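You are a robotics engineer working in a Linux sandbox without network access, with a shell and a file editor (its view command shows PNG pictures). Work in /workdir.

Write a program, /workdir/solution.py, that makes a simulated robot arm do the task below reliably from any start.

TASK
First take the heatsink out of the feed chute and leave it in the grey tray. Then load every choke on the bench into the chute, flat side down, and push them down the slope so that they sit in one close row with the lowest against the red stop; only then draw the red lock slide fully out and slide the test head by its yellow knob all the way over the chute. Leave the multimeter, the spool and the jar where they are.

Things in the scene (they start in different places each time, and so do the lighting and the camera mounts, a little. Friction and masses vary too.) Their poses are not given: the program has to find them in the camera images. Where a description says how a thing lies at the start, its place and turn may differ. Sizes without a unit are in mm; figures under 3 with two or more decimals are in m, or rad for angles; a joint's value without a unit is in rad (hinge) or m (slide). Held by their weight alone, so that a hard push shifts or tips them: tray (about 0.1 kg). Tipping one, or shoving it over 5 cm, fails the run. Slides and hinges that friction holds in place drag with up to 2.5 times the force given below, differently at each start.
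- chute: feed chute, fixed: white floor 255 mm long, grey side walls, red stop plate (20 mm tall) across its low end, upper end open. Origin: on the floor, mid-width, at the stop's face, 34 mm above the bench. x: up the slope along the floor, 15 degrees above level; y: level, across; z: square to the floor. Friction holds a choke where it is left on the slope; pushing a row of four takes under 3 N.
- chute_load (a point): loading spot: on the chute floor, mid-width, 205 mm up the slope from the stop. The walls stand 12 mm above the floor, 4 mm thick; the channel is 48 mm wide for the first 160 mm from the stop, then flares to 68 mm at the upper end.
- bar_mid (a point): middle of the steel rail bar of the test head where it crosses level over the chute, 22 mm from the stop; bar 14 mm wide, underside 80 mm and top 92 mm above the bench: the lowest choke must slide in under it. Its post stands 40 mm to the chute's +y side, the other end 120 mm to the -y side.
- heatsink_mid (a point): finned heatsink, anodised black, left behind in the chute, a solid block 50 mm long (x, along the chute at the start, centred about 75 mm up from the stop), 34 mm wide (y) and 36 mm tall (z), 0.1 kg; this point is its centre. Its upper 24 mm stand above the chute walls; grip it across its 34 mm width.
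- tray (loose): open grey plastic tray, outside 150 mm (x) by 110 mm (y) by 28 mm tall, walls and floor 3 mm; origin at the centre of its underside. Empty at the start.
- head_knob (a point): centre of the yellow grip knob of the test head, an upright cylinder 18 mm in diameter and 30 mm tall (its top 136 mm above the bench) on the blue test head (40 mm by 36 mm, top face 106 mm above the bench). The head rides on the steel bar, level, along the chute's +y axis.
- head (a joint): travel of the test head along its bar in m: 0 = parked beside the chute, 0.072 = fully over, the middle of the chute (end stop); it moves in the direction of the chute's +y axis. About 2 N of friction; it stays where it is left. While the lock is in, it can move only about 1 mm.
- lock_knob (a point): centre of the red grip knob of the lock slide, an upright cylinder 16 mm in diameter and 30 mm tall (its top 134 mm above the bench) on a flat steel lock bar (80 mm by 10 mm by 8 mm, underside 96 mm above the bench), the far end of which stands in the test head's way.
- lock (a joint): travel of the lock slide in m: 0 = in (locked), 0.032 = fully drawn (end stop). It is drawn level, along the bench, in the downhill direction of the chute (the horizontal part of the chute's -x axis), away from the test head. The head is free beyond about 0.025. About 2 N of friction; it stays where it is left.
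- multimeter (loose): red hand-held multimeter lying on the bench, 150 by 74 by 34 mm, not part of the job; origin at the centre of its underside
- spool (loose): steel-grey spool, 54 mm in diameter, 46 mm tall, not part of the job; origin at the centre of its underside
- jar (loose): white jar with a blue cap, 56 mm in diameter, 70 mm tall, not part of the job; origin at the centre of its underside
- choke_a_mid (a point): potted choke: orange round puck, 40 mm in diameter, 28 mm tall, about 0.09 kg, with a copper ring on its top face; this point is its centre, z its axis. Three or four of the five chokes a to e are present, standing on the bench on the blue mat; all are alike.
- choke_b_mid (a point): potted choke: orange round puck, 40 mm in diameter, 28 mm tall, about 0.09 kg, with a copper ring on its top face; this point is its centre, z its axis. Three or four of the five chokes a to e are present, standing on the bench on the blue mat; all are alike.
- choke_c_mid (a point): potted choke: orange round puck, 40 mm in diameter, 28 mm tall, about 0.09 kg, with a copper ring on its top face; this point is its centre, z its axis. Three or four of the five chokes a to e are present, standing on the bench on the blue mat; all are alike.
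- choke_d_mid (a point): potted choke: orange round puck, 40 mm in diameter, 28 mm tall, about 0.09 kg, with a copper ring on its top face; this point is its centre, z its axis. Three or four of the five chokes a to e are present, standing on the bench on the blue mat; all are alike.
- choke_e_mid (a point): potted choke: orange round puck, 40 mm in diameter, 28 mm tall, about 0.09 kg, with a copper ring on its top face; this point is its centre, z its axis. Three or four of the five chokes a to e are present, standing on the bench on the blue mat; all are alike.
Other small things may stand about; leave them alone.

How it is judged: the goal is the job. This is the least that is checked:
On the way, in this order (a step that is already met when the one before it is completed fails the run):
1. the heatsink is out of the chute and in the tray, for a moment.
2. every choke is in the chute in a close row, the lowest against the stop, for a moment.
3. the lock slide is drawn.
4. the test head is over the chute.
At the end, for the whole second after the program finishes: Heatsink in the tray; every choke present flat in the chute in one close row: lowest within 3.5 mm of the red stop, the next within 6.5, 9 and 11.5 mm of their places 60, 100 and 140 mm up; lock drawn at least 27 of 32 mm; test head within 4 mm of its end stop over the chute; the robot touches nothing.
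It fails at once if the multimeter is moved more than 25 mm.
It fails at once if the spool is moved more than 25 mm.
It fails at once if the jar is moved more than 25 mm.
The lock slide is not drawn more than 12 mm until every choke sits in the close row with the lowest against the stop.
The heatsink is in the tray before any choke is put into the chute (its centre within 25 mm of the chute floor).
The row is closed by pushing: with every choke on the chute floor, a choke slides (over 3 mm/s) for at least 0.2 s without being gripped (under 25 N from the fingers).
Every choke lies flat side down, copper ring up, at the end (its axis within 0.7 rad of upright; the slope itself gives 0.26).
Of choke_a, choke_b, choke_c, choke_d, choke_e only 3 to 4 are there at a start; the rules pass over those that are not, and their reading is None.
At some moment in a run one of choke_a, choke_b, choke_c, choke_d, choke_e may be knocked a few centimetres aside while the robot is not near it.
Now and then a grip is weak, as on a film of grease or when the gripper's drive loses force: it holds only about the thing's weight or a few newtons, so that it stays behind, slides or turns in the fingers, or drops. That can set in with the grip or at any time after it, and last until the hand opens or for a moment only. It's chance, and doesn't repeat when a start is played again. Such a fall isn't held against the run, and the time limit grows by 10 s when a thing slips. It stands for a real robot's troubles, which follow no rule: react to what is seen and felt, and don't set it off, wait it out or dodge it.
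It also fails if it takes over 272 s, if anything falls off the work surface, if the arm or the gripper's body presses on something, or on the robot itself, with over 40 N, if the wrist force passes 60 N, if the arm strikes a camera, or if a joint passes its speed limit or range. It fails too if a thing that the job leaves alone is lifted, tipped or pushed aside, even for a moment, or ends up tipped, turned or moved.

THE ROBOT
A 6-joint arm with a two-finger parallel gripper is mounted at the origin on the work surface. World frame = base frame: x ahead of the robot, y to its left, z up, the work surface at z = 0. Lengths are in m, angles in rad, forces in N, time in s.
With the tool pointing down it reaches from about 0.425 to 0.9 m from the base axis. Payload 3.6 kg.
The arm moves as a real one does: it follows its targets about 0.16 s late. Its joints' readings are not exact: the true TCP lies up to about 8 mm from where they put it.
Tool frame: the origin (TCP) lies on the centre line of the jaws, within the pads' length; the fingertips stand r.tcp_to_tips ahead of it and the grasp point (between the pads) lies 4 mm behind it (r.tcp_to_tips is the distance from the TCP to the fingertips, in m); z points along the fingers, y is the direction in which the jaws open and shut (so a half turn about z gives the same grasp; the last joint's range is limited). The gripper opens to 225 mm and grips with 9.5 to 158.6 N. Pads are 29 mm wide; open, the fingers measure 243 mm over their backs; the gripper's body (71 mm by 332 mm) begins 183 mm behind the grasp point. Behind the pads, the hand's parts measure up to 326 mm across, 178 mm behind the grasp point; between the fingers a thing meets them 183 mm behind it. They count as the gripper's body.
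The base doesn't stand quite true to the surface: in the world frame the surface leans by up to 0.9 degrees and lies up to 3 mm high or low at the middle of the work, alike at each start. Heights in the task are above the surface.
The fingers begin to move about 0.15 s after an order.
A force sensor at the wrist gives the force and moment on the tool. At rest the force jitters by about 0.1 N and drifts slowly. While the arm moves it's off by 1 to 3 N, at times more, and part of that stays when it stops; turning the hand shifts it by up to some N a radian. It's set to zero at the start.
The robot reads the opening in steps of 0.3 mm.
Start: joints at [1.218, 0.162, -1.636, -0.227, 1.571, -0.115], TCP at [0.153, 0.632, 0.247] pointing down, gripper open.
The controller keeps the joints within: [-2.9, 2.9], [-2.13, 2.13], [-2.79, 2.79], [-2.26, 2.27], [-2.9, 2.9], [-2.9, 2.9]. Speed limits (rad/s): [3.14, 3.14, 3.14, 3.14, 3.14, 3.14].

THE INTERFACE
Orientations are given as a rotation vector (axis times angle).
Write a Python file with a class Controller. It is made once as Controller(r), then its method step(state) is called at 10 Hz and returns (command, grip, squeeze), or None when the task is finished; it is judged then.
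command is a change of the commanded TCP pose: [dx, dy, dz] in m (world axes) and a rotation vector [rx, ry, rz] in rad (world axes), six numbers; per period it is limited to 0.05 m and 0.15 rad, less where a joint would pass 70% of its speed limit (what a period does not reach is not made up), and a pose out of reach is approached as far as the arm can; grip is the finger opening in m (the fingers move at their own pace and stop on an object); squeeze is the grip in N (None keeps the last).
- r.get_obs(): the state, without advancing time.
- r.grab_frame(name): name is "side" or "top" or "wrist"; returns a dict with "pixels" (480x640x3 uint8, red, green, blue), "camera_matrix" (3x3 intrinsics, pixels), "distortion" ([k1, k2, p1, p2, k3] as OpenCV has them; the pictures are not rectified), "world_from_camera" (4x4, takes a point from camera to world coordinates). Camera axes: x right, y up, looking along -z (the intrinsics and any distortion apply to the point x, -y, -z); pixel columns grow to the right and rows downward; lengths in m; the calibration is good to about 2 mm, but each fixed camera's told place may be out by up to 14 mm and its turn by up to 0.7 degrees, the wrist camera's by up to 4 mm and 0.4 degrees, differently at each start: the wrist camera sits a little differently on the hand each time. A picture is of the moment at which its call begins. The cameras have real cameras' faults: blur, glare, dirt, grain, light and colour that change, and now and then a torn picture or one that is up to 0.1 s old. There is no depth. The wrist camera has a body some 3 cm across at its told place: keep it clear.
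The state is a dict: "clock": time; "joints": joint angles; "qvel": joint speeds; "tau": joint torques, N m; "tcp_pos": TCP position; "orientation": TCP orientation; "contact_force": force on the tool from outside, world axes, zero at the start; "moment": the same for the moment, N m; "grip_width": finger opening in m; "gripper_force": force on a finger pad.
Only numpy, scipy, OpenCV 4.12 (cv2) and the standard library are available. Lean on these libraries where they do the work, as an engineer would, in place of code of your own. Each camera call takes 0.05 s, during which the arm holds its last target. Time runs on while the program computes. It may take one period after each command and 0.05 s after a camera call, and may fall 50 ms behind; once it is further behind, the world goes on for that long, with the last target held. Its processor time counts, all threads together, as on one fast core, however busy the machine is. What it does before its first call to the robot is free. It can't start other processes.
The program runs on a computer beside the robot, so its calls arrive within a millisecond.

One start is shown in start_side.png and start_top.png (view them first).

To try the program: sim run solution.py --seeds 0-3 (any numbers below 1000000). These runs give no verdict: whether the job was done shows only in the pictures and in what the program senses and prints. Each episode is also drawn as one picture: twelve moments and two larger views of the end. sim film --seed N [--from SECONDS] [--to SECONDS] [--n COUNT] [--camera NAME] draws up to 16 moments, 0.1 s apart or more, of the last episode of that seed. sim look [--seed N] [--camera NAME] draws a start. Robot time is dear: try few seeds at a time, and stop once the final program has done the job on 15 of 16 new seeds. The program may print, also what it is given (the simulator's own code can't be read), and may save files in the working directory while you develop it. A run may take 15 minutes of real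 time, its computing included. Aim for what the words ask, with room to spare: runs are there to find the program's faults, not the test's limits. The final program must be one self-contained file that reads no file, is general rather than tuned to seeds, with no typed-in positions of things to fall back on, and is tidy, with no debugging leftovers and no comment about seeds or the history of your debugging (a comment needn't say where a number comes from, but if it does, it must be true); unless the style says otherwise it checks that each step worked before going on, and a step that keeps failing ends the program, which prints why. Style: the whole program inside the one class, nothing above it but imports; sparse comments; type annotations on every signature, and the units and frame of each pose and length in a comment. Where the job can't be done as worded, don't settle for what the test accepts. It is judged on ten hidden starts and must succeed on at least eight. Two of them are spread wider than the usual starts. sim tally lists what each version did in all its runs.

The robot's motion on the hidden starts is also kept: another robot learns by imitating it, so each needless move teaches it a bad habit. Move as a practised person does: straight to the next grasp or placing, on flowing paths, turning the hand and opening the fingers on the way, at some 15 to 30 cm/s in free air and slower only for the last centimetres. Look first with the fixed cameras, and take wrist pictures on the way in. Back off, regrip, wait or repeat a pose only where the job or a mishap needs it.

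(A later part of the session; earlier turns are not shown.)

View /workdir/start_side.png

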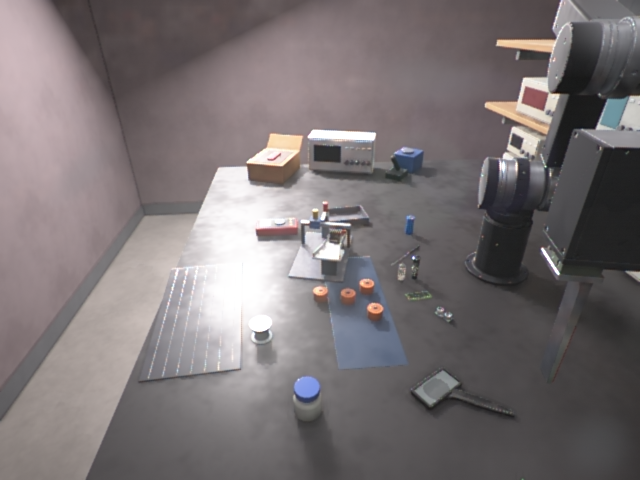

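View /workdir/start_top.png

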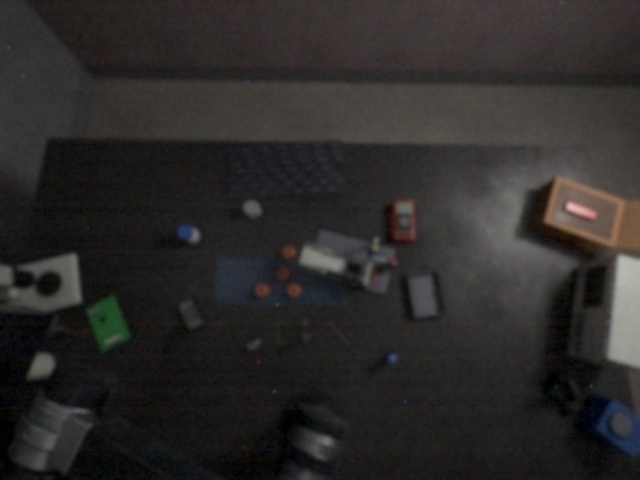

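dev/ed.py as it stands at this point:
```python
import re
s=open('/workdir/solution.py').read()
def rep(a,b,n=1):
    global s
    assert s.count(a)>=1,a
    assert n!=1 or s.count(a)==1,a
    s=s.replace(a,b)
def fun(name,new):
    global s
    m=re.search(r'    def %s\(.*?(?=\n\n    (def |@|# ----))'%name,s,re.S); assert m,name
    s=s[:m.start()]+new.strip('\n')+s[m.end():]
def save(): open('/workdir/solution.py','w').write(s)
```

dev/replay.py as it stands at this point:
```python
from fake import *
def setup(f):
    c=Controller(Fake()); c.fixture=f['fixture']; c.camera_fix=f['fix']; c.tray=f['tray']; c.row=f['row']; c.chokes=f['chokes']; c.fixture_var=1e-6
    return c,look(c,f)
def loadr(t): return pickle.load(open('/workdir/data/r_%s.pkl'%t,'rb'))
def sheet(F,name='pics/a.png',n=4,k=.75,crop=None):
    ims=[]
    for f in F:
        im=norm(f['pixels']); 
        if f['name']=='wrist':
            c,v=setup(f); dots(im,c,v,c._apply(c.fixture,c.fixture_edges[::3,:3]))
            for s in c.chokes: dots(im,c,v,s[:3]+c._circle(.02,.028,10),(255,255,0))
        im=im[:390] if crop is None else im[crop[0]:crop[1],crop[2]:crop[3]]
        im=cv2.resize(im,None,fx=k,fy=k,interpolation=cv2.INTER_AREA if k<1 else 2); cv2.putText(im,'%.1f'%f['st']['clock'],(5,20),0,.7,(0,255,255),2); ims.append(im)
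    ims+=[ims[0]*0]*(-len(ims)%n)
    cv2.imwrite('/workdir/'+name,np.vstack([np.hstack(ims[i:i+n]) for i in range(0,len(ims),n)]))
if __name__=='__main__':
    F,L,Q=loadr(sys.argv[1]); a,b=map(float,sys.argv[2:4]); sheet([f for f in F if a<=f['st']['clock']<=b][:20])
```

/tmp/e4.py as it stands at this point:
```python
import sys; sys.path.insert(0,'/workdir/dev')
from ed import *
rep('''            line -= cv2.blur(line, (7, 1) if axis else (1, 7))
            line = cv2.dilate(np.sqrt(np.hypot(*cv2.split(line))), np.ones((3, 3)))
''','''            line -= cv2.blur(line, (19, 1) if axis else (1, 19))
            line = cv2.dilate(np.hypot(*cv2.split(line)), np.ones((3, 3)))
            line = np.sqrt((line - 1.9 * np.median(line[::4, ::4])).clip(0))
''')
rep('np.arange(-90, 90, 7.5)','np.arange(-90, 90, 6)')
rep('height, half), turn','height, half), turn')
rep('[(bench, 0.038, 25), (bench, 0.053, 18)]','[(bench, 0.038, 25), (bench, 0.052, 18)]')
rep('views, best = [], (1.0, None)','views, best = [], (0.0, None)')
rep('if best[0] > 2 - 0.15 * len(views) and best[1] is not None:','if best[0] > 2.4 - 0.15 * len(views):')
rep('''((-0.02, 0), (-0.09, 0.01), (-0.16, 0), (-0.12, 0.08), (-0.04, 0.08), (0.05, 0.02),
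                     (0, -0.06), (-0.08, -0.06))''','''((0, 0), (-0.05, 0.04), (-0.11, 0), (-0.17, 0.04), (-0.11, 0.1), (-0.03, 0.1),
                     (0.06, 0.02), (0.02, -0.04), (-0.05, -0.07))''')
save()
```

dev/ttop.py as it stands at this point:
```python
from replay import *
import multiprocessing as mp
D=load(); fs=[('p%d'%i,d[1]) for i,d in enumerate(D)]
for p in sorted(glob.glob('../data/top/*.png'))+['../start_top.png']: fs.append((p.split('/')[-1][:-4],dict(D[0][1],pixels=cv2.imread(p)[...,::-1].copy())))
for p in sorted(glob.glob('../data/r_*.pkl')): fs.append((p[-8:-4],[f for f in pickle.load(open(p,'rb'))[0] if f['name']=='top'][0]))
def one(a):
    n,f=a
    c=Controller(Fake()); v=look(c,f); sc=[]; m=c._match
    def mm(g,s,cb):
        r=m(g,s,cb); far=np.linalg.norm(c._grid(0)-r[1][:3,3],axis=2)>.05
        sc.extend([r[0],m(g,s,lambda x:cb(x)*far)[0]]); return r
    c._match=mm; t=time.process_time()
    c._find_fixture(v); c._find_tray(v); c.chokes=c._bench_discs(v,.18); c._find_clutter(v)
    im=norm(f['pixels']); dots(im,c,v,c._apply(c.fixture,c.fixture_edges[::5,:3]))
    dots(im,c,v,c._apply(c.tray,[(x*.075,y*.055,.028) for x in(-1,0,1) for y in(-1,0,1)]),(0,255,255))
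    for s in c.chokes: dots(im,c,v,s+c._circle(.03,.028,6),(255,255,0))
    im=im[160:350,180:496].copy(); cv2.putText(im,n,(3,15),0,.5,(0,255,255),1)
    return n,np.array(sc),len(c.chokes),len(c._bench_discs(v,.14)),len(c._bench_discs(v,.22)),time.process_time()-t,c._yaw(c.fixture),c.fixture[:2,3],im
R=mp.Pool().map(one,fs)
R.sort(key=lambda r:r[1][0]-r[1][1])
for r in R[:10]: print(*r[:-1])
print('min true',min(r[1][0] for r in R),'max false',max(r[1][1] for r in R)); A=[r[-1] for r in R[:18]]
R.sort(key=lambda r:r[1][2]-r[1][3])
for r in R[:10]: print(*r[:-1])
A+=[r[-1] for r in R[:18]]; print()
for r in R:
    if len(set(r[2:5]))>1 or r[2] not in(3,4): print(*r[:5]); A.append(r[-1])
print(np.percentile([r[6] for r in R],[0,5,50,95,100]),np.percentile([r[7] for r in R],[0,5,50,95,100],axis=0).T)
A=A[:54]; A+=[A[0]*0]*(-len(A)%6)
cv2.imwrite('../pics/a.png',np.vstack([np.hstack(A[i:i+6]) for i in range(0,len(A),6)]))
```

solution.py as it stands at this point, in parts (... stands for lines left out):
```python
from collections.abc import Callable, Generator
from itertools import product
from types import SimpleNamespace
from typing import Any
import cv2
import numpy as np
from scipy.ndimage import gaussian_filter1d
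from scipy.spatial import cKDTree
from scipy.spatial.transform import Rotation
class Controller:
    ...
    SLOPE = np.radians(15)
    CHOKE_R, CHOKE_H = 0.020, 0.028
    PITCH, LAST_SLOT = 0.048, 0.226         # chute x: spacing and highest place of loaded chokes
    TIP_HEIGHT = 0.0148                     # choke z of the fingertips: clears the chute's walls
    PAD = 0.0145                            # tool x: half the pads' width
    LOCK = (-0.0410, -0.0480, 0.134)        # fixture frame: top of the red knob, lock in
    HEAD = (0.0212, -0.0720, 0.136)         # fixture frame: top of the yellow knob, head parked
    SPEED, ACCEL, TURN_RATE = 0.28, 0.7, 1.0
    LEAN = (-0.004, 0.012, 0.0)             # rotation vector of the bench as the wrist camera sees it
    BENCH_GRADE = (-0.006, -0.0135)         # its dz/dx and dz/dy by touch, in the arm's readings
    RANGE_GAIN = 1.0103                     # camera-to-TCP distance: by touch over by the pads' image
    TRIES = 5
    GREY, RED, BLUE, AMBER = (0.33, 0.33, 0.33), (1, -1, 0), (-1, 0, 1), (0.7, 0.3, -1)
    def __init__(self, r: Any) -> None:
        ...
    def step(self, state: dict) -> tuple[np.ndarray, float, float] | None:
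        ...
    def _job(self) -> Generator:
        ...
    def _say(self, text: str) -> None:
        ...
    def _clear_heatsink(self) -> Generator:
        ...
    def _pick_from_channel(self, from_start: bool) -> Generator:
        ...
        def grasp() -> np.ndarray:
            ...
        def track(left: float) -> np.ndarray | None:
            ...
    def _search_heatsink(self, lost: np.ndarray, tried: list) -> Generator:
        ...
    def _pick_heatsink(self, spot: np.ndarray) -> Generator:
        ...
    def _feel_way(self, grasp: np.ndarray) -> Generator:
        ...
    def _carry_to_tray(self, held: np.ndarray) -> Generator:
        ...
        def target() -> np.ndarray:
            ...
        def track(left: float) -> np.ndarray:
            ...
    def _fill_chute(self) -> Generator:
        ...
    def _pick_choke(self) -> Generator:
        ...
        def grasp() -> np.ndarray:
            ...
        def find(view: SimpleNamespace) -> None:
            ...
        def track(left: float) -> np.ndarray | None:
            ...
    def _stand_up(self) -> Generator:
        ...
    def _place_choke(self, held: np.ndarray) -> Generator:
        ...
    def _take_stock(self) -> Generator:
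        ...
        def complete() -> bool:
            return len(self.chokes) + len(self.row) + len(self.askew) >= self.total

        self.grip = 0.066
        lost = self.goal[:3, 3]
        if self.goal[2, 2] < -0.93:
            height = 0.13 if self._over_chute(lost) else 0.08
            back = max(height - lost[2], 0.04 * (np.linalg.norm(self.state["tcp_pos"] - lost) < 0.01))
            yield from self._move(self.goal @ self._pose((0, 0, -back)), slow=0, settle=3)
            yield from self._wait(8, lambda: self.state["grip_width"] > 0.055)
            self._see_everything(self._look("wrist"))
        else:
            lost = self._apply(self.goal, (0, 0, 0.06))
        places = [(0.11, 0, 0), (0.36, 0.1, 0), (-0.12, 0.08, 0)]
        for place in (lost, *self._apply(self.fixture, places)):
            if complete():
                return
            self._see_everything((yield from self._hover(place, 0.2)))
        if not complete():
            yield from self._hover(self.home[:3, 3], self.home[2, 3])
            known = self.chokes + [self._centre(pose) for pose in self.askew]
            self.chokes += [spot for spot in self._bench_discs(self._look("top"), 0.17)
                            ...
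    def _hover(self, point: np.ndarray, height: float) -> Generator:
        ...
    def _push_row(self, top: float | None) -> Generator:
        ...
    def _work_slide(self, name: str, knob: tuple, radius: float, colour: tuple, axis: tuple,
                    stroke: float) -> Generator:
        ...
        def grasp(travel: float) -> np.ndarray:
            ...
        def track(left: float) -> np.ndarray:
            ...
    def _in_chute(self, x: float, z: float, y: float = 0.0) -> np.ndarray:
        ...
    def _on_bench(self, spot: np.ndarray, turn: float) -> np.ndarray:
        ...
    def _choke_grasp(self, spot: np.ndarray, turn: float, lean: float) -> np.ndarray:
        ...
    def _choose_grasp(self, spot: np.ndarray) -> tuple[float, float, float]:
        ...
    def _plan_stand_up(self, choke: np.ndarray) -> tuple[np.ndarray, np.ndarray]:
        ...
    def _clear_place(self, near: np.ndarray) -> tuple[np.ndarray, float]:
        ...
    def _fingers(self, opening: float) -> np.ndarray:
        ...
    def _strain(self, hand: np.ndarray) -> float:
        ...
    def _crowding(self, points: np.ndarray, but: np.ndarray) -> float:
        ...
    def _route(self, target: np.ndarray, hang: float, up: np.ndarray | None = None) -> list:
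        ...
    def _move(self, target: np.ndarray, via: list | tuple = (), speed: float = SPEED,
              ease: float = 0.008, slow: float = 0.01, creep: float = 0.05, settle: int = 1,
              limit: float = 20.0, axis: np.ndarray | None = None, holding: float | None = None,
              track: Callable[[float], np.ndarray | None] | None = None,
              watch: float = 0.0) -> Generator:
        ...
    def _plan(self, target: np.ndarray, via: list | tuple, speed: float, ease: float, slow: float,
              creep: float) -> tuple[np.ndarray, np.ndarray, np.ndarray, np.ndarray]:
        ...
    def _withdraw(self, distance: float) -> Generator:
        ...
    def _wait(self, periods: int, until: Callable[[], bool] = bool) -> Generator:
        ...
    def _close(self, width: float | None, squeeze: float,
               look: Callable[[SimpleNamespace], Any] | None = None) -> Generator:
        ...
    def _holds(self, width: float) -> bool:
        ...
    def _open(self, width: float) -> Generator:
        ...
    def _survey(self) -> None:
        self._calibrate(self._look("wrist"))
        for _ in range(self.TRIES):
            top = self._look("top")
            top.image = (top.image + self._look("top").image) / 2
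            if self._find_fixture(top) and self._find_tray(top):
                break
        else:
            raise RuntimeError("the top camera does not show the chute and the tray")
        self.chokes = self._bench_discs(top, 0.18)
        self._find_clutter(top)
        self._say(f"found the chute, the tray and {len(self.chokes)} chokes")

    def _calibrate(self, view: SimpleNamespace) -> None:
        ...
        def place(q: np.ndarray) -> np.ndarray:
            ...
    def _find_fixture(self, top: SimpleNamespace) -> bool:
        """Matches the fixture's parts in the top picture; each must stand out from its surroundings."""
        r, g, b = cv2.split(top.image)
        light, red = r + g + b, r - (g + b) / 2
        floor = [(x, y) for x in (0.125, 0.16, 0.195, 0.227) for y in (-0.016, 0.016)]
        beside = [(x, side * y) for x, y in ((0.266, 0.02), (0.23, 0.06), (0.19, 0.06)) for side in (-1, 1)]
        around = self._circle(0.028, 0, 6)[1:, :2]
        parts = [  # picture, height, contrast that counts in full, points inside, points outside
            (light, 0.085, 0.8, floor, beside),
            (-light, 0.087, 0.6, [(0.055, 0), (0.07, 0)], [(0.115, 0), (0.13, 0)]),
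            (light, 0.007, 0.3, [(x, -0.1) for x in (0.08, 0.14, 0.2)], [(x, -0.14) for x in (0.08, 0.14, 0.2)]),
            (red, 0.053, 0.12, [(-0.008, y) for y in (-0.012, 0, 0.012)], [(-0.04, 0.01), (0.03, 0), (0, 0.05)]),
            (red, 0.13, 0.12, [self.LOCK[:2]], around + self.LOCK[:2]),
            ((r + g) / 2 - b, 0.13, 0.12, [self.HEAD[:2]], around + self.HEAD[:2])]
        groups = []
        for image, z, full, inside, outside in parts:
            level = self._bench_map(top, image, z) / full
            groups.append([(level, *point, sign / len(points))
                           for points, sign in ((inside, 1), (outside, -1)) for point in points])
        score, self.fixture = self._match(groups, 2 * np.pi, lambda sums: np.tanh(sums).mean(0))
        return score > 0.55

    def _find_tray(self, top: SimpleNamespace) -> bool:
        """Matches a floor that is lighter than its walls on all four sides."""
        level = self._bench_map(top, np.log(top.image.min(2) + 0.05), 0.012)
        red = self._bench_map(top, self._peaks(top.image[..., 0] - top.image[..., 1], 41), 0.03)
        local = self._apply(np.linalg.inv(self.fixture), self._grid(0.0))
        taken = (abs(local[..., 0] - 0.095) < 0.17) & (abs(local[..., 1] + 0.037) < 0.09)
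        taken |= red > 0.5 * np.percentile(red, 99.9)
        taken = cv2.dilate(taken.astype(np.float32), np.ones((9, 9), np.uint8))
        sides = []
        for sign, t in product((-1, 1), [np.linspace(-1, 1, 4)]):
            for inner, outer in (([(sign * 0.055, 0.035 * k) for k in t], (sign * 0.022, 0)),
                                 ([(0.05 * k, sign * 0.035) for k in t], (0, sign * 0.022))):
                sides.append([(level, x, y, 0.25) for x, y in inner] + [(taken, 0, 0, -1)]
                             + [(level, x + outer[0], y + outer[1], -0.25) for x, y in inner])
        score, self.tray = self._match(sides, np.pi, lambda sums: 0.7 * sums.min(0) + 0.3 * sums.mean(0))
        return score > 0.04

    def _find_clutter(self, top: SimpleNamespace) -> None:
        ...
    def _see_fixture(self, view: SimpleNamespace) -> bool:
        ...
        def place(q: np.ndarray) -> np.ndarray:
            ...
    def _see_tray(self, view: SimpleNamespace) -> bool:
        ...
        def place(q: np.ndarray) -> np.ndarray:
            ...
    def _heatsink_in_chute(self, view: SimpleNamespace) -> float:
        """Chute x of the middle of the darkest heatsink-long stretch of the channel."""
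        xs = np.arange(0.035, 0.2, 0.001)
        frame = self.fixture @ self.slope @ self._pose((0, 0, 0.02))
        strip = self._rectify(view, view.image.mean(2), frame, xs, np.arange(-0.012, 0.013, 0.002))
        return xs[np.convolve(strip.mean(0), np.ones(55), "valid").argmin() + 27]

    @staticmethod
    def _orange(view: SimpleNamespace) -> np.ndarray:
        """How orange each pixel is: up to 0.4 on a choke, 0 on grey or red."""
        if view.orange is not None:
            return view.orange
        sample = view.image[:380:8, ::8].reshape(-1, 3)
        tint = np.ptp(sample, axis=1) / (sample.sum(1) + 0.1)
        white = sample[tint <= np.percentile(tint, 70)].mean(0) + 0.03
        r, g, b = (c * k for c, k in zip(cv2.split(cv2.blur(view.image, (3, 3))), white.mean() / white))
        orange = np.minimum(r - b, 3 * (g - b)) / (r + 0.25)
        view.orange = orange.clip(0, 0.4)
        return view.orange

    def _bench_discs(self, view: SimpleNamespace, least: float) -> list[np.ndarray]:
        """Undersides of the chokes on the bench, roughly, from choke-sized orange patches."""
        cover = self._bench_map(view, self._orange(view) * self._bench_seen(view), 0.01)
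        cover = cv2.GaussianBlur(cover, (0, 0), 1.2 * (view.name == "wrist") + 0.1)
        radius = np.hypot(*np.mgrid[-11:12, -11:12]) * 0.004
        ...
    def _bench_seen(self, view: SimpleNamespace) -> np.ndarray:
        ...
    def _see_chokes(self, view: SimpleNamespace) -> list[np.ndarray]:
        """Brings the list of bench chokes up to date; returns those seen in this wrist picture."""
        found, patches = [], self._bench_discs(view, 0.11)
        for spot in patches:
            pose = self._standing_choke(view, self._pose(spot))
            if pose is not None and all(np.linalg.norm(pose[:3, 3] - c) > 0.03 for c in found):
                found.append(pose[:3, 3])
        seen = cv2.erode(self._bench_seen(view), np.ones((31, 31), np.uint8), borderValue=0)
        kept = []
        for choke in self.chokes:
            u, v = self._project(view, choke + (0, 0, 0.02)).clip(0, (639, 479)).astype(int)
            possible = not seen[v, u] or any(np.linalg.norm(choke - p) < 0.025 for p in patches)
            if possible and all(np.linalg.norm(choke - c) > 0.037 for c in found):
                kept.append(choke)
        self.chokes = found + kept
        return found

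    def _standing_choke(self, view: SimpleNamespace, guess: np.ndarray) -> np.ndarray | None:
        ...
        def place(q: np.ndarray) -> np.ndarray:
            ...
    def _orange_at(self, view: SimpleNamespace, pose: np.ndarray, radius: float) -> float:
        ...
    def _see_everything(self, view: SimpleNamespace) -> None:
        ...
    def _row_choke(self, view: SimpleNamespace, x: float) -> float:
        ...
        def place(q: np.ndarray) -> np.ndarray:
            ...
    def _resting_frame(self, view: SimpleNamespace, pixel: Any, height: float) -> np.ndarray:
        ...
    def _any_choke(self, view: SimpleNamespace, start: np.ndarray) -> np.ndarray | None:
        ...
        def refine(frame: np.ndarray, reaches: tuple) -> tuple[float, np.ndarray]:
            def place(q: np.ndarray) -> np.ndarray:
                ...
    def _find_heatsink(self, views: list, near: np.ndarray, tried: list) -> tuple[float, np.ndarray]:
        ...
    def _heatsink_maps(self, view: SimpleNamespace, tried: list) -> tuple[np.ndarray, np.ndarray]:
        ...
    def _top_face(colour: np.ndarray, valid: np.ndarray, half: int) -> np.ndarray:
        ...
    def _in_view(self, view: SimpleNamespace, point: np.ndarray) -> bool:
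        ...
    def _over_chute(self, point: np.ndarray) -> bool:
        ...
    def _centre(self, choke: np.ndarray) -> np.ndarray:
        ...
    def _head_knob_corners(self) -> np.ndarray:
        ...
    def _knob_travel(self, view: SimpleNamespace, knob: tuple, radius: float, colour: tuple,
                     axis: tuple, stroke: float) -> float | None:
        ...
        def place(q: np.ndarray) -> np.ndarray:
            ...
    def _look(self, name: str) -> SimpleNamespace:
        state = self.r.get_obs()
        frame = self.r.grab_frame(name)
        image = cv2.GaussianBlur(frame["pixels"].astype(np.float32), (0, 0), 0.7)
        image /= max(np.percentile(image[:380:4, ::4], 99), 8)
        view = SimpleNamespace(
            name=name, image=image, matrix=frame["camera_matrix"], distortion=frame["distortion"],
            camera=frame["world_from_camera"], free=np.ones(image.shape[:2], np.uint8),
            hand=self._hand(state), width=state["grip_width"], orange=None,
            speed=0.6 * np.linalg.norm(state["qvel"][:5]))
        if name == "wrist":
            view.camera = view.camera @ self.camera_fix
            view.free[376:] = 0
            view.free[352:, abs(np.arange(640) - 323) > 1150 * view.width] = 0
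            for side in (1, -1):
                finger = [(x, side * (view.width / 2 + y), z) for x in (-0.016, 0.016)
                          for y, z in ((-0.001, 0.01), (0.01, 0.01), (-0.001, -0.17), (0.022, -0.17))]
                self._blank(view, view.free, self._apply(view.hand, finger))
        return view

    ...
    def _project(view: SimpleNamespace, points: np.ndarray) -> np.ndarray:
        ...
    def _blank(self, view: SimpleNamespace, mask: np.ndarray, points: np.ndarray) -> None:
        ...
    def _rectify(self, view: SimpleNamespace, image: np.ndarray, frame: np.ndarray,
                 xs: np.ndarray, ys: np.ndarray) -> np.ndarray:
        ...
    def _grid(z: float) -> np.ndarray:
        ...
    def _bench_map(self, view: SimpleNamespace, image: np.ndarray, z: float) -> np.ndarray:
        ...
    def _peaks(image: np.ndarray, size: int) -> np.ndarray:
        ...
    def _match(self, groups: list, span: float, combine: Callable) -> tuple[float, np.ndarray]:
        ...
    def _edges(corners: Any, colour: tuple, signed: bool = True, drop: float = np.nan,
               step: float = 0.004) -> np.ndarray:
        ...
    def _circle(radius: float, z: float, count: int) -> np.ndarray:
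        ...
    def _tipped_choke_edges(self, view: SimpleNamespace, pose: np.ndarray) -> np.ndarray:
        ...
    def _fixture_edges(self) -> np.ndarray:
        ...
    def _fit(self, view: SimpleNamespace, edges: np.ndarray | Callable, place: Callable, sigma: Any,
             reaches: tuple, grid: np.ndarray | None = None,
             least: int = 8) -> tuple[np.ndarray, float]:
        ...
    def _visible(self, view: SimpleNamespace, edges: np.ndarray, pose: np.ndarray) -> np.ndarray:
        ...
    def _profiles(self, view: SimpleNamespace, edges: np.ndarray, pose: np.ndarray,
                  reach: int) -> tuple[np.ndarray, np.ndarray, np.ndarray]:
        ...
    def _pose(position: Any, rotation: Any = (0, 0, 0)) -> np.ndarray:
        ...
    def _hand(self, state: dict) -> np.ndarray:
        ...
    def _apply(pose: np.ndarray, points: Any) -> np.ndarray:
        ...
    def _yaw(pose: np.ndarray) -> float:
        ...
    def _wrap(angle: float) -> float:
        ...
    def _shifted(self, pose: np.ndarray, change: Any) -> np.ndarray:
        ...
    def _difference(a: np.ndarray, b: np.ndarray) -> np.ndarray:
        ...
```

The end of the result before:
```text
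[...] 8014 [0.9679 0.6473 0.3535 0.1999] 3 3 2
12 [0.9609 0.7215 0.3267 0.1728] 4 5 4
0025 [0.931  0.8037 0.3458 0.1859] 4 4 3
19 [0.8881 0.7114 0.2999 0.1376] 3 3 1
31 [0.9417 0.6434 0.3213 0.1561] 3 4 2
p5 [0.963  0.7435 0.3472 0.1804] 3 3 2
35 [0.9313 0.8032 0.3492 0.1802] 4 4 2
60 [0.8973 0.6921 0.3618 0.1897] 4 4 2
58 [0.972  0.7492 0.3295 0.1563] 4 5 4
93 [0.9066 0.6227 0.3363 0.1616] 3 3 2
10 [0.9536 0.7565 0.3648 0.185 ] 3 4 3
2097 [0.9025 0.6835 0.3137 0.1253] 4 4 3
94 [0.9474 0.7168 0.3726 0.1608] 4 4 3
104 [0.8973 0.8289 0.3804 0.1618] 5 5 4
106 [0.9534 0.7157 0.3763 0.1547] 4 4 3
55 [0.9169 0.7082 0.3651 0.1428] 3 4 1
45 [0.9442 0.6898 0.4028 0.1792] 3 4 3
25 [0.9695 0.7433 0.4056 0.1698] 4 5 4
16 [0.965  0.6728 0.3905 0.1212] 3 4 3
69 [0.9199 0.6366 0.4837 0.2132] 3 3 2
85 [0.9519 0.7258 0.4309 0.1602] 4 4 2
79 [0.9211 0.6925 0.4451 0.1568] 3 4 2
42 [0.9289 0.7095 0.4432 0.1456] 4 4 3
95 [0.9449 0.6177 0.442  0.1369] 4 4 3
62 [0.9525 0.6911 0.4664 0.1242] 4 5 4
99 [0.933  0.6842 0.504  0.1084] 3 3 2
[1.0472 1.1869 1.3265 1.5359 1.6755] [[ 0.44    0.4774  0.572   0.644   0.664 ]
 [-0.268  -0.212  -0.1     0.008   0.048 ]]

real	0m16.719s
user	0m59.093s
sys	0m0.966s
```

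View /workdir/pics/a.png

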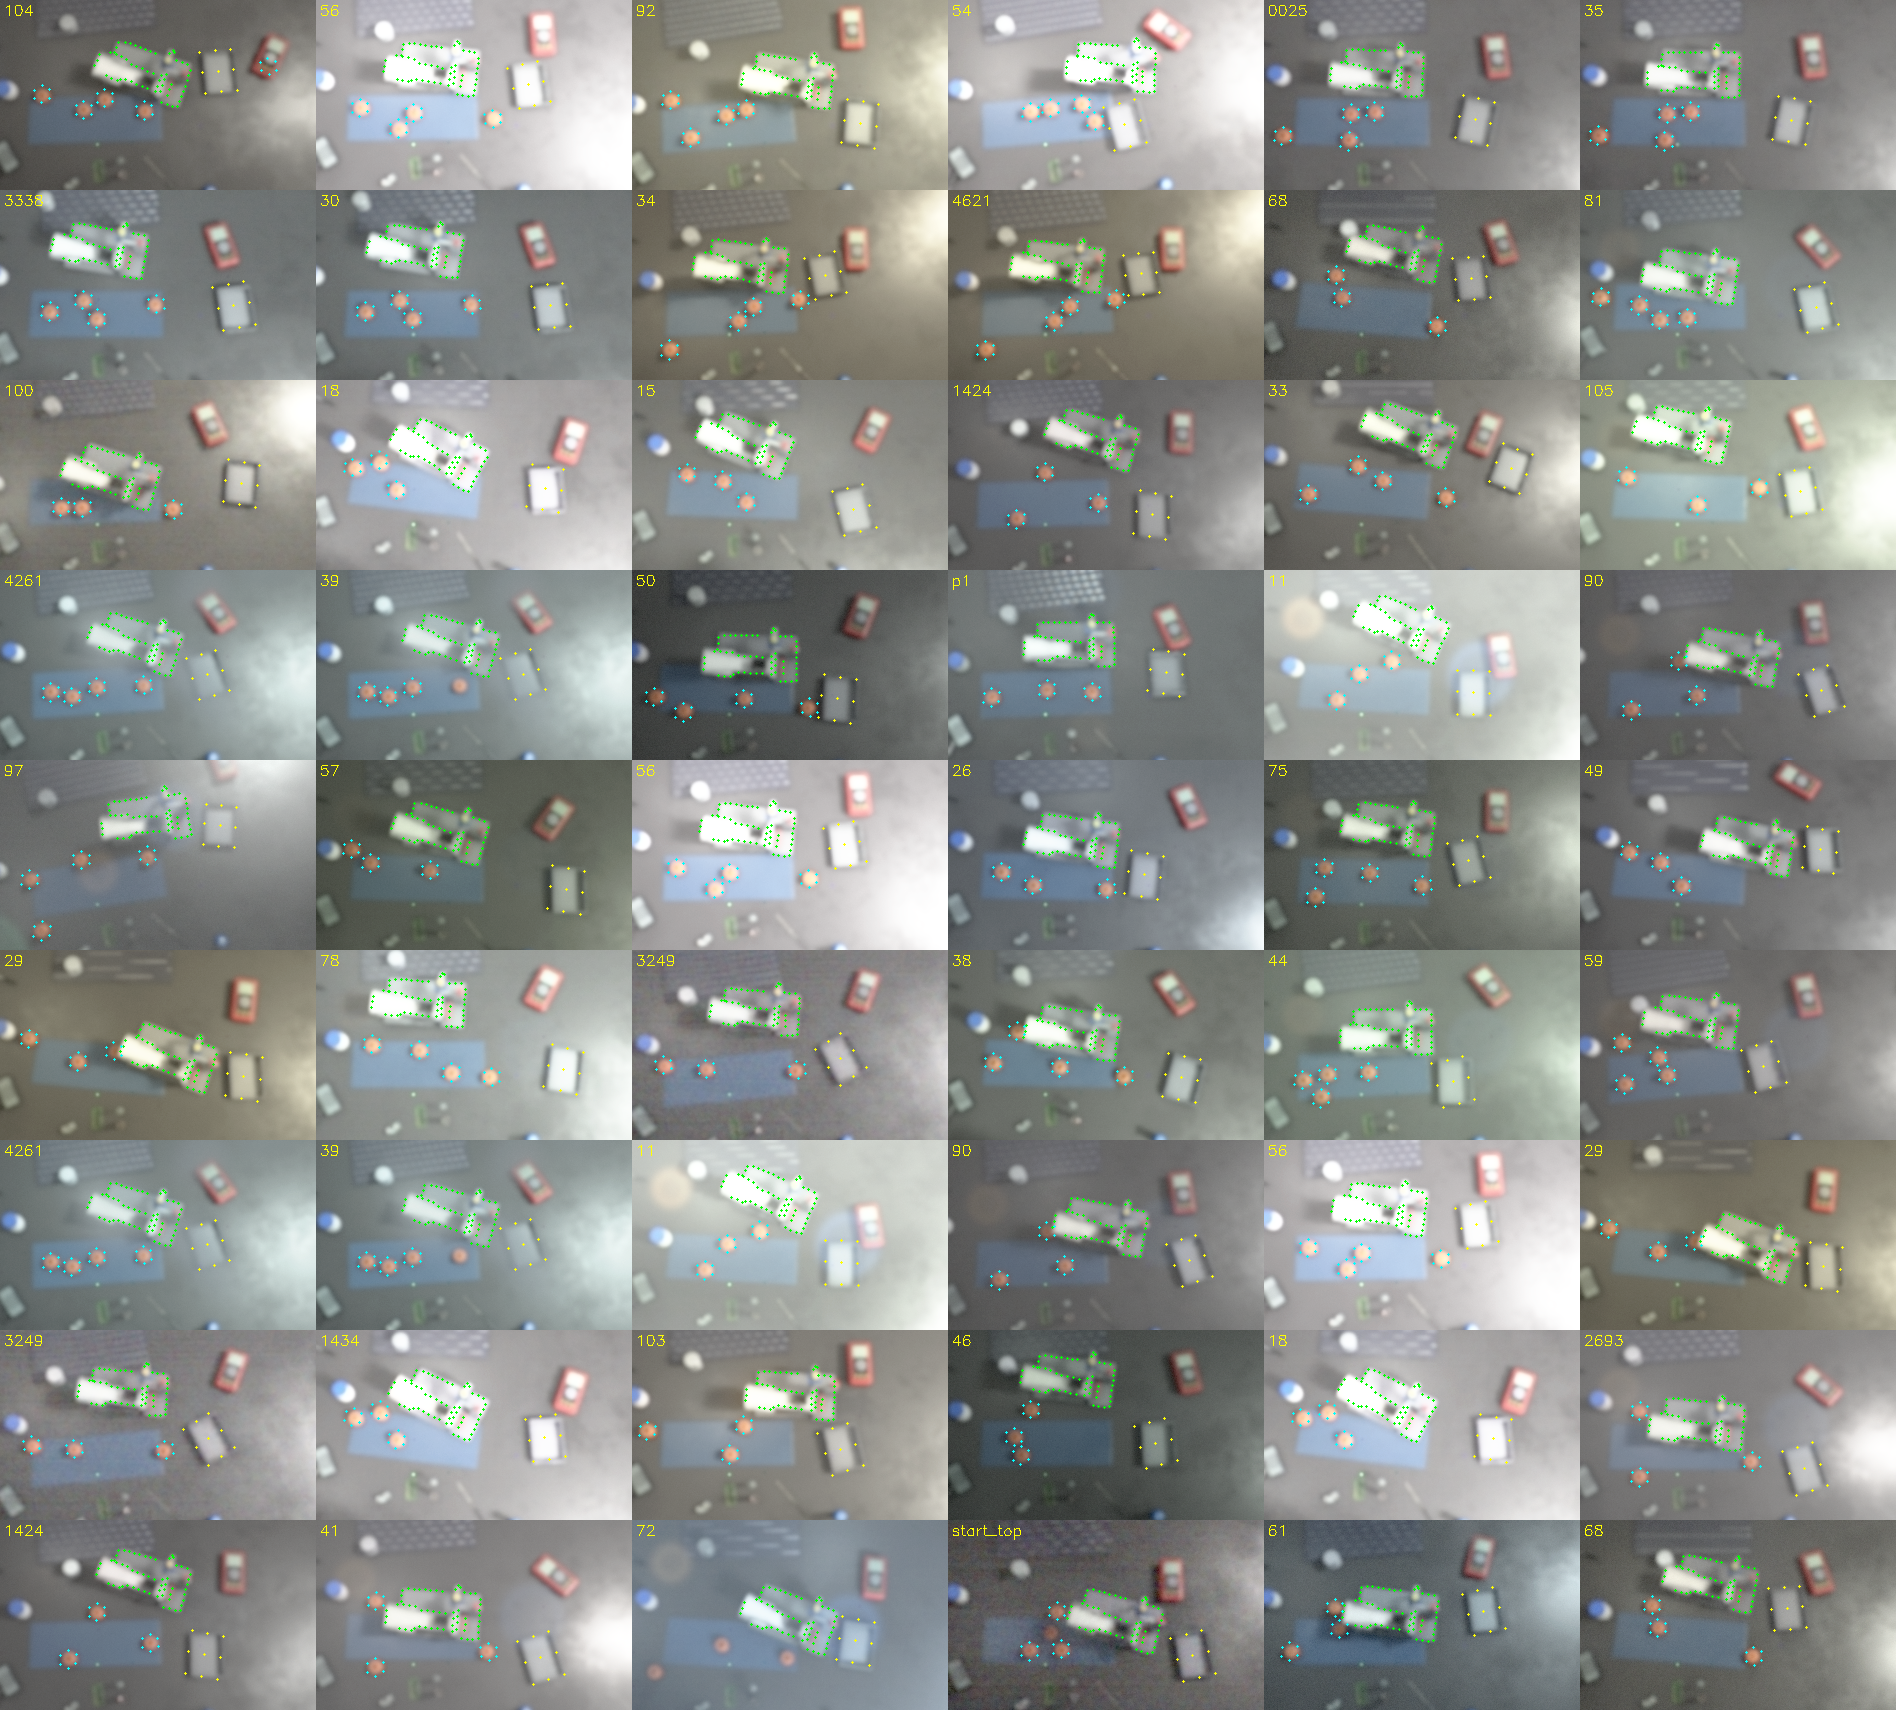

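```bash
cd /workdir; cat > /tmp/e6.py <<'EOF'
import sys; sys.path.insert(0,'/workdir/dev')
from ed import *
rep('''            (red, 0.053, 0.12,''','''            (light, 0.007, 0.3, [(-0.04, y) for y in (0.01, 0.03, -0.1)], [(-0.085, 0.02), (-0.04, -0.14)]),
            (b - r, 0.1, 0.1, np.add(self.HEAD[:2], [(0.016, 0.014), (-0.016, 0.014)]), [self.HEAD[:2]]),
            (red, 0.053, 0.12,''')
rep("lambda sums: np.tanh(sums).mean(0))","lambda sums: np.tanh(sums).mean(0))")
rep('''        taken |= red > 0.5 * np.percentile(red, 99.9)
''','''        taken |= red > 0.5 * np.percentile(red, 99.9)
''')
rep('''        orange = np.minimum(r - b, 3 * (g - b)) / (r + 0.25)
        view.orange = orange.clip(0, 0.4)
''','''        orange = np.minimum(r - b, 3 * (g - b)) / (r + 0.25)
        view.orange = orange.clip(0, 0.4)
''')
save()
EOF
python3 /tmp/e6.py; cd dev; cat > c.py <<'EOF'
exec(open('ttop.py').read().split('def one')[0])
def one(a):
    n,f=a; c=Controller(Fake()); v=look(c,f); c._find_fixture(v)
    sample = v.image[:380:8, ::8].reshape(-1, 3)
    tint = np.ptp(sample, axis=1) / (sample.sum(1) + 0.1)
    white = sample[tint <= np.percentile(tint, 70)].mean(0) + 0.03
    r, g, b = (x * k for x, k in zip(cv2.split(cv2.blur(v.image, (3, 3))), white.mean() / white))
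    red=c._bench_map(v,((r-g-2*(g-b).clip(0))/(r+.25)).clip(0,.4),.02)
    cover = c._bench_map(v, c._orange(v) * c._bench_seen(v), 0.01)
    radius = np.hypot(*np.mgrid[-11:12, -11:12]) * 0.004
    disc, ring = radius < 0.019, (radius > 0.033) & (radius < 0.045); o=[]
    for k in (0,1,2):
        score = cv2.filter2D(cover, -1, disc / disc.sum() - ring / ring.sum())-k*cv2.blur(red,(17,17)); grid=c._grid(0)
        score[abs(np.hypot(grid[..., 0], grid[..., 1]) - 0.65) > 0.3] = 0; S=[]
        for _ in range(5):
            i,j=np.unravel_index(score.argmax(), score.shape); S.append(score[i,j]); cv2.circle(score,(int(j),int(i)),8,0,-1)
        o.append(np.array(S)/S[1])
    return n,np.array(o),S[1]
R=mp.Pool().map(one,fs); np.set_printoptions(precision=2)
for k in range(3):
    A=np.array([r[1][k] for r in R]); print(k,'3rd',np.sort(A[:,2])[:8],'\n 4th',np.sort(A[:,3])[40:75],'\n 5th',np.sort(A[:,4])[-8:])
print(min(r[2] for r in R))
EOF
python3 c.py;  python3 ttop.py | head -22
```

```text
0 3rd [0.61 0.71 0.71 0.73 0.74 0.8  0.8  0.81] 
 4th [0.51 0.51 0.52 0.53 0.55 0.55 0.56 0.56 0.57 0.59 0.59 0.61 0.63 0.64 0.69 0.77 0.79 0.79 0.79 0.79 0.8  0.81 0.82 0.83 0.83 0.83 0.83 0.84 0.84 0.84 0.85 0.86 0.86
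 0.87 0.87] 
 5th [0.54 0.55 0.55 0.57 0.6  0.61 0.69 0.73]
1 3rd [0.53 0.57 0.63 0.64 0.65 0.67 0.68 0.68] 
 4th [0.27 0.28 0.28 0.29 0.29 0.3  0.31 0.31 0.32 0.32 0.32 0.32 0.34 0.34 0.46 0.66 0.67 0.68 0.69 0.7  0.7  0.71 0.72 0.72 0.72 0.72 0.73 0.73 0.74 0.74 0.74 0.74 0.74
 0.75 0.75] 
 5th [0.3  0.3  0.3  0.31 0.33 0.35 0.35 0.39]
2 3rd [0.23 0.3  0.41 0.41 0.42 0.44 0.45 0.46] 
 4th [0.27 0.28 0.31 0.31 0.32 0.32 0.34 0.36 0.37 0.4  0.41 0.42 0.43 0.44 0.45 0.49 0.49 0.49 0.5  0.52 0.52 0.52 0.53 0.53 0.57 0.57 0.58 0.58 0.6  0.6  0.6  0.6  0.61
 0.62 0.62] 
 5th [0.35 0.35 0.39 0.39 0.42 0.42 0.49 0.6 ]
0.05003591
56 [0.8258 0.7213 0.2234 0.1225] 4 5 0 0.5461556289999994 1.3962968990238873 [ 0.6   -0.048]
54 [0.8598 0.6934 0.2658 0.1256] 4 4 4 0.5701498969999994 1.3962968990238873 [ 0.604 -0.212]
104 [0.9081 0.7184 0.3804 0.1618] 5 5 4 0.4947075900000002 1.1868633853816848 [ 0.564 -0.128]
p2 [0.9668 0.7719 0.3459 0.173 ] 3 3 3 0.5678375980000001 1.3962968990238873 [ 0.62  -0.064]
12 [0.9651 0.7595 0.3267 0.1728] 4 5 4 0.5017721019999999 1.3264864456984495 [ 0.544 -0.02 ]
92 [0.9682 0.7537 0.4248 0.2333] 4 4 4 0.4877869980000007 1.3962968990238873 [ 0.552 -0.184]
100 [0.9499 0.7349 0.4866 0.1904] 3 3 3 0.5302823539999997 1.2566752875408271 [ 0.484 -0.02 ]
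18 [0.8882 0.6724 0.2829 0.1439] 3 4 3 0.498782572 1.0472372652585515 [ 0.56  -0.048]
80 [0.969  0.7519 0.3784 0.2054] 4 4 4 0.5153132990000007 1.3264864456984495 [ 0.536 -0.272]
1434 [0.9036 0.6754 0.2981 0.1699] 3 4 3 0.5081247259999984 1.2566752875408271 [ 0.532 -0.024]
min true 0.79511327 max false 0.7719421
4261 [0.8781 0.596  0.1078 0.1029] 4 4 2 0.5187882699999999 1.1868633853816848 [ 0.56  -0.104]
39 [0.8883 0.6138 0.1084 0.0948] 3 4 2 0.4683093100000004 1.2566752875408271 [ 0.568 -0.104]
50 [0.8813 0.5738 0.3622 0.3097] 4 4 4 0.5258431319999994 1.5359159154056334 [ 0.536 -0.064]
p1 [0.9487 0.6129 0.2144 0.1522] 3 3 3 0.6082852040000001 1.5359159154056334 [ 0.576 -0.048]
11 [0.8181 0.5204 0.1758 0.103 ] 3 3 2 0.5129567270000001 1.1170507145308042 [ 0.616 -0.104]
90 [0.8928 0.55   0.2471 0.1695] 3 3 1 0.4767039329999996 1.3264864456984495 [ 0.524 -0.168]
97 [0.7951 0.5286 0.1959 0.1062] 4 4 4 0.5093892460000014 1.6755329041209688 [ 0.656 -0.16 ]
57 [0.9258 0.578  0.3166 0.2218] 3 3 3 0.47164782099999947 1.2566752875408271 [ 0.572 -0.068]
56 [0.8258 0.7213 0.2234 0.1225] 4 5 0 0.5461556289999994 1.3962968990238873 [ 0.6   -0.048]
26 [0.9568 0.6509 0.3113 0.2095] 3 3 3 0.4659099099999997 1.3962968990238873 [ 0.552 -0.076]
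```

```bash
cd /workdir; cat > /tmp/e7.py <<'EOF'
import sys; sys.path.insert(0,'/workdir/dev')
from ed import *
fun('_orange','''
    def _orange(view: SimpleNamespace) -> np.ndarray:
        """How orange each pixel is: up to 0.4 on a choke, 0 on grey or red. Also sets view.red."""
        if view.orange is None:
            sample = view.image[:380:8, ::8].reshape(-1, 3)
            tint = np.ptp(sample, axis=1) / (sample.sum(1) + 0.1)
            white = sample[tint <= np.percentile(tint, 70)].mean(0) + 0.03
            r, g, b = (c * k for c, k in zip(cv2.split(cv2.blur(view.image, (3, 3))), white.mean() / white))
            view.orange = (np.minimum(r - b, 3 * (g - b)) / (r + 0.25)).clip(0, 0.4)
            view.red = ((r - g - 2 * (g - b).clip(0)) / (r + 0.25)).clip(0, 0.4)
        return view.orange
''')
fun('_bench_discs','''
    def _bench_discs(self, view: SimpleNamespace) -> list[np.ndarray]:
        """Undersides of the chokes on the bench, roughly, from choke-sized orange patches."""
        seen = self._bench_seen(view)
        cover, red = (self._bench_map(view, image * seen, 0.01) for image in (self._orange(view), view.red))
        radius = np.hypot(*np.mgrid[-11:12, -11:12]) * 0.004
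        disc, ring = radius < 0.019, (radius > 0.033) & (radius < 0.045)
        score = cv2.filter2D(cover, -1, disc / disc.sum() - ring / ring.sum()) - 0.8 * cv2.blur(red, (17, 17))
        score = cv2.GaussianBlur(score, (0, 0), 1.2 * (view.name == "wrist") + 0.1)
        grid = self._grid(0.0)
        score[abs(np.hypot(grid[..., 0], grid[..., 1]) - 0.65) > 0.3] = 0
        finds = []
        for _ in range(4 + (view.name == "wrist")):
            row, column = np.unravel_index(score.argmax(), score.shape)
            finds.append((score[row, column], grid[row, column]))
            cv2.circle(score, (int(column), int(row)), 8, 0, -1)
        least = 0.09 if view.name == "wrist" else max(0.07, 0.55 * finds[1][0])
        return [self._on_bench(point, 0)[:3, 3] for value, point in finds if value > least]
''')
rep('self._bench_discs(top, 0.18)','self._bench_discs(top)')
rep('self._bench_discs(self._look("top"), 0.17)','self._bench_discs(self._look("top"))')
rep('self._bench_discs(view, 0.11)','self._bench_discs(view)')
rep('orange=None,','orange=None, red=None,')
rep('return score > 0.55','return score > 0.6')
save()
EOF
python3 /tmp/e7.py; cd dev; sed -i 's/_bench_discs(v,.18)/_bench_discs(v)/; s/len(c._bench_discs(v,.14)),len(c._bench_discs(v,.22))/len(c.chokes),len(c.chokes)/; s/sc.extend(\[r\[0\],m(g,s,lambda x:cb(x)\*far)\[0\]\]); return r/r2=m(g,s,lambda x:cb(x)*far); sc.extend([r[0],r2[0]]); c.alt=r2[1]; return r/; s/^    for s in c.chokes: dots/    dots(im,c,v,c._apply(c.alt,[(x*.075,y*.055,.028) for x in(-1,0,1) for y in(-1,0,1)]),(255,0,255))\n&/; s/im\[160:350,180:496\].copy()/cv2.resize(im[120:405,110:584],(316,190),interpolation=3)/' ttop.py; python3 ttop.py | tail -8
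python3 - <<'EOF'
from replay import *
for p in sorted(glob.glob('../data/r_*.pkl')):
    F,L,Q=pickle.load(open(p,'rb')); print(p[-13:-4],[round(q[3],2) for q in Q if q[1]==132 and q[0]<9], set(q[1] for q in Q if q[0]<9))
EOF
```

View /workdir/pics/a.png

```text
90 [0.8928 0.55   0.2471 0.1695] 3 3 3 0.4890879780000006 1.3264864456984495 [ 0.524 -0.168]
97 [0.7951 0.5286 0.1959 0.1062] 4 4 4 0.501933064000001 1.6755329041209688 [ 0.656 -0.16 ]
57 [0.9258 0.578  0.3166 0.2218] 3 3 3 0.5398815979999991 1.2566752875408271 [ 0.572 -0.068]
56 [0.8258 0.7213 0.2234 0.1225] 4 4 4 0.5067963750000004 1.3962968990238873 [ 0.6   -0.048]
26 [0.9568 0.6509 0.3113 0.2095] 3 3 3 0.5215102810000003 1.3962968990238873 [ 0.552 -0.076]

[1.0472 1.1869 1.3265 1.5359 1.6755] [[ 0.44   0.48   0.572  0.644  0.668]
 [-0.272 -0.212 -0.1    0.008  0.048]]
224211374 [] {32, 293, 94}
224211402 [0.0] {32, 132, 293, 94}
224211424 [] {32, 293, 94}
224211434 [] {32, 293, 94}
224233163 [] {32, 293, 94}
224243224 [] {32, 293, 94}
224318014 [0.0, 0.99, 0.87] {32, 132, 293, 94}
224362721 [0.0, 0.75, 0.98] {32, 132, 293, 94}
224411461 [0.0, 0.95, 0.98] {32, 132, 293, 94}
224563249 [0.95, 1.0] {32, 132, 293, 94}
224563284 [0.49, 0.94, 0.92, 1.0] {32, 132, 293, 94}
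224563338 [0.0, 0.0] {32, 132, 293, 94}
224563409 [0.83, 0.84] {32, 132, 293, 94}
224584621 [1.0, 1.0] {32, 132, 293, 94}
224620025 [0.0, 0.77] {32, 132, 293, 94}
224854177 [0.87, 1.0] {32, 132, 293, 94}
224854261 [0.0, 0.88, 0.98] {32, 132, 293, 94}
224869094 [0.84, 0.99, 1.0] {32, 132, 293, 94}
224912693 [0.0, 1.0] {32, 132, 293, 94}
225002097 [] {32, 293, 94}
```

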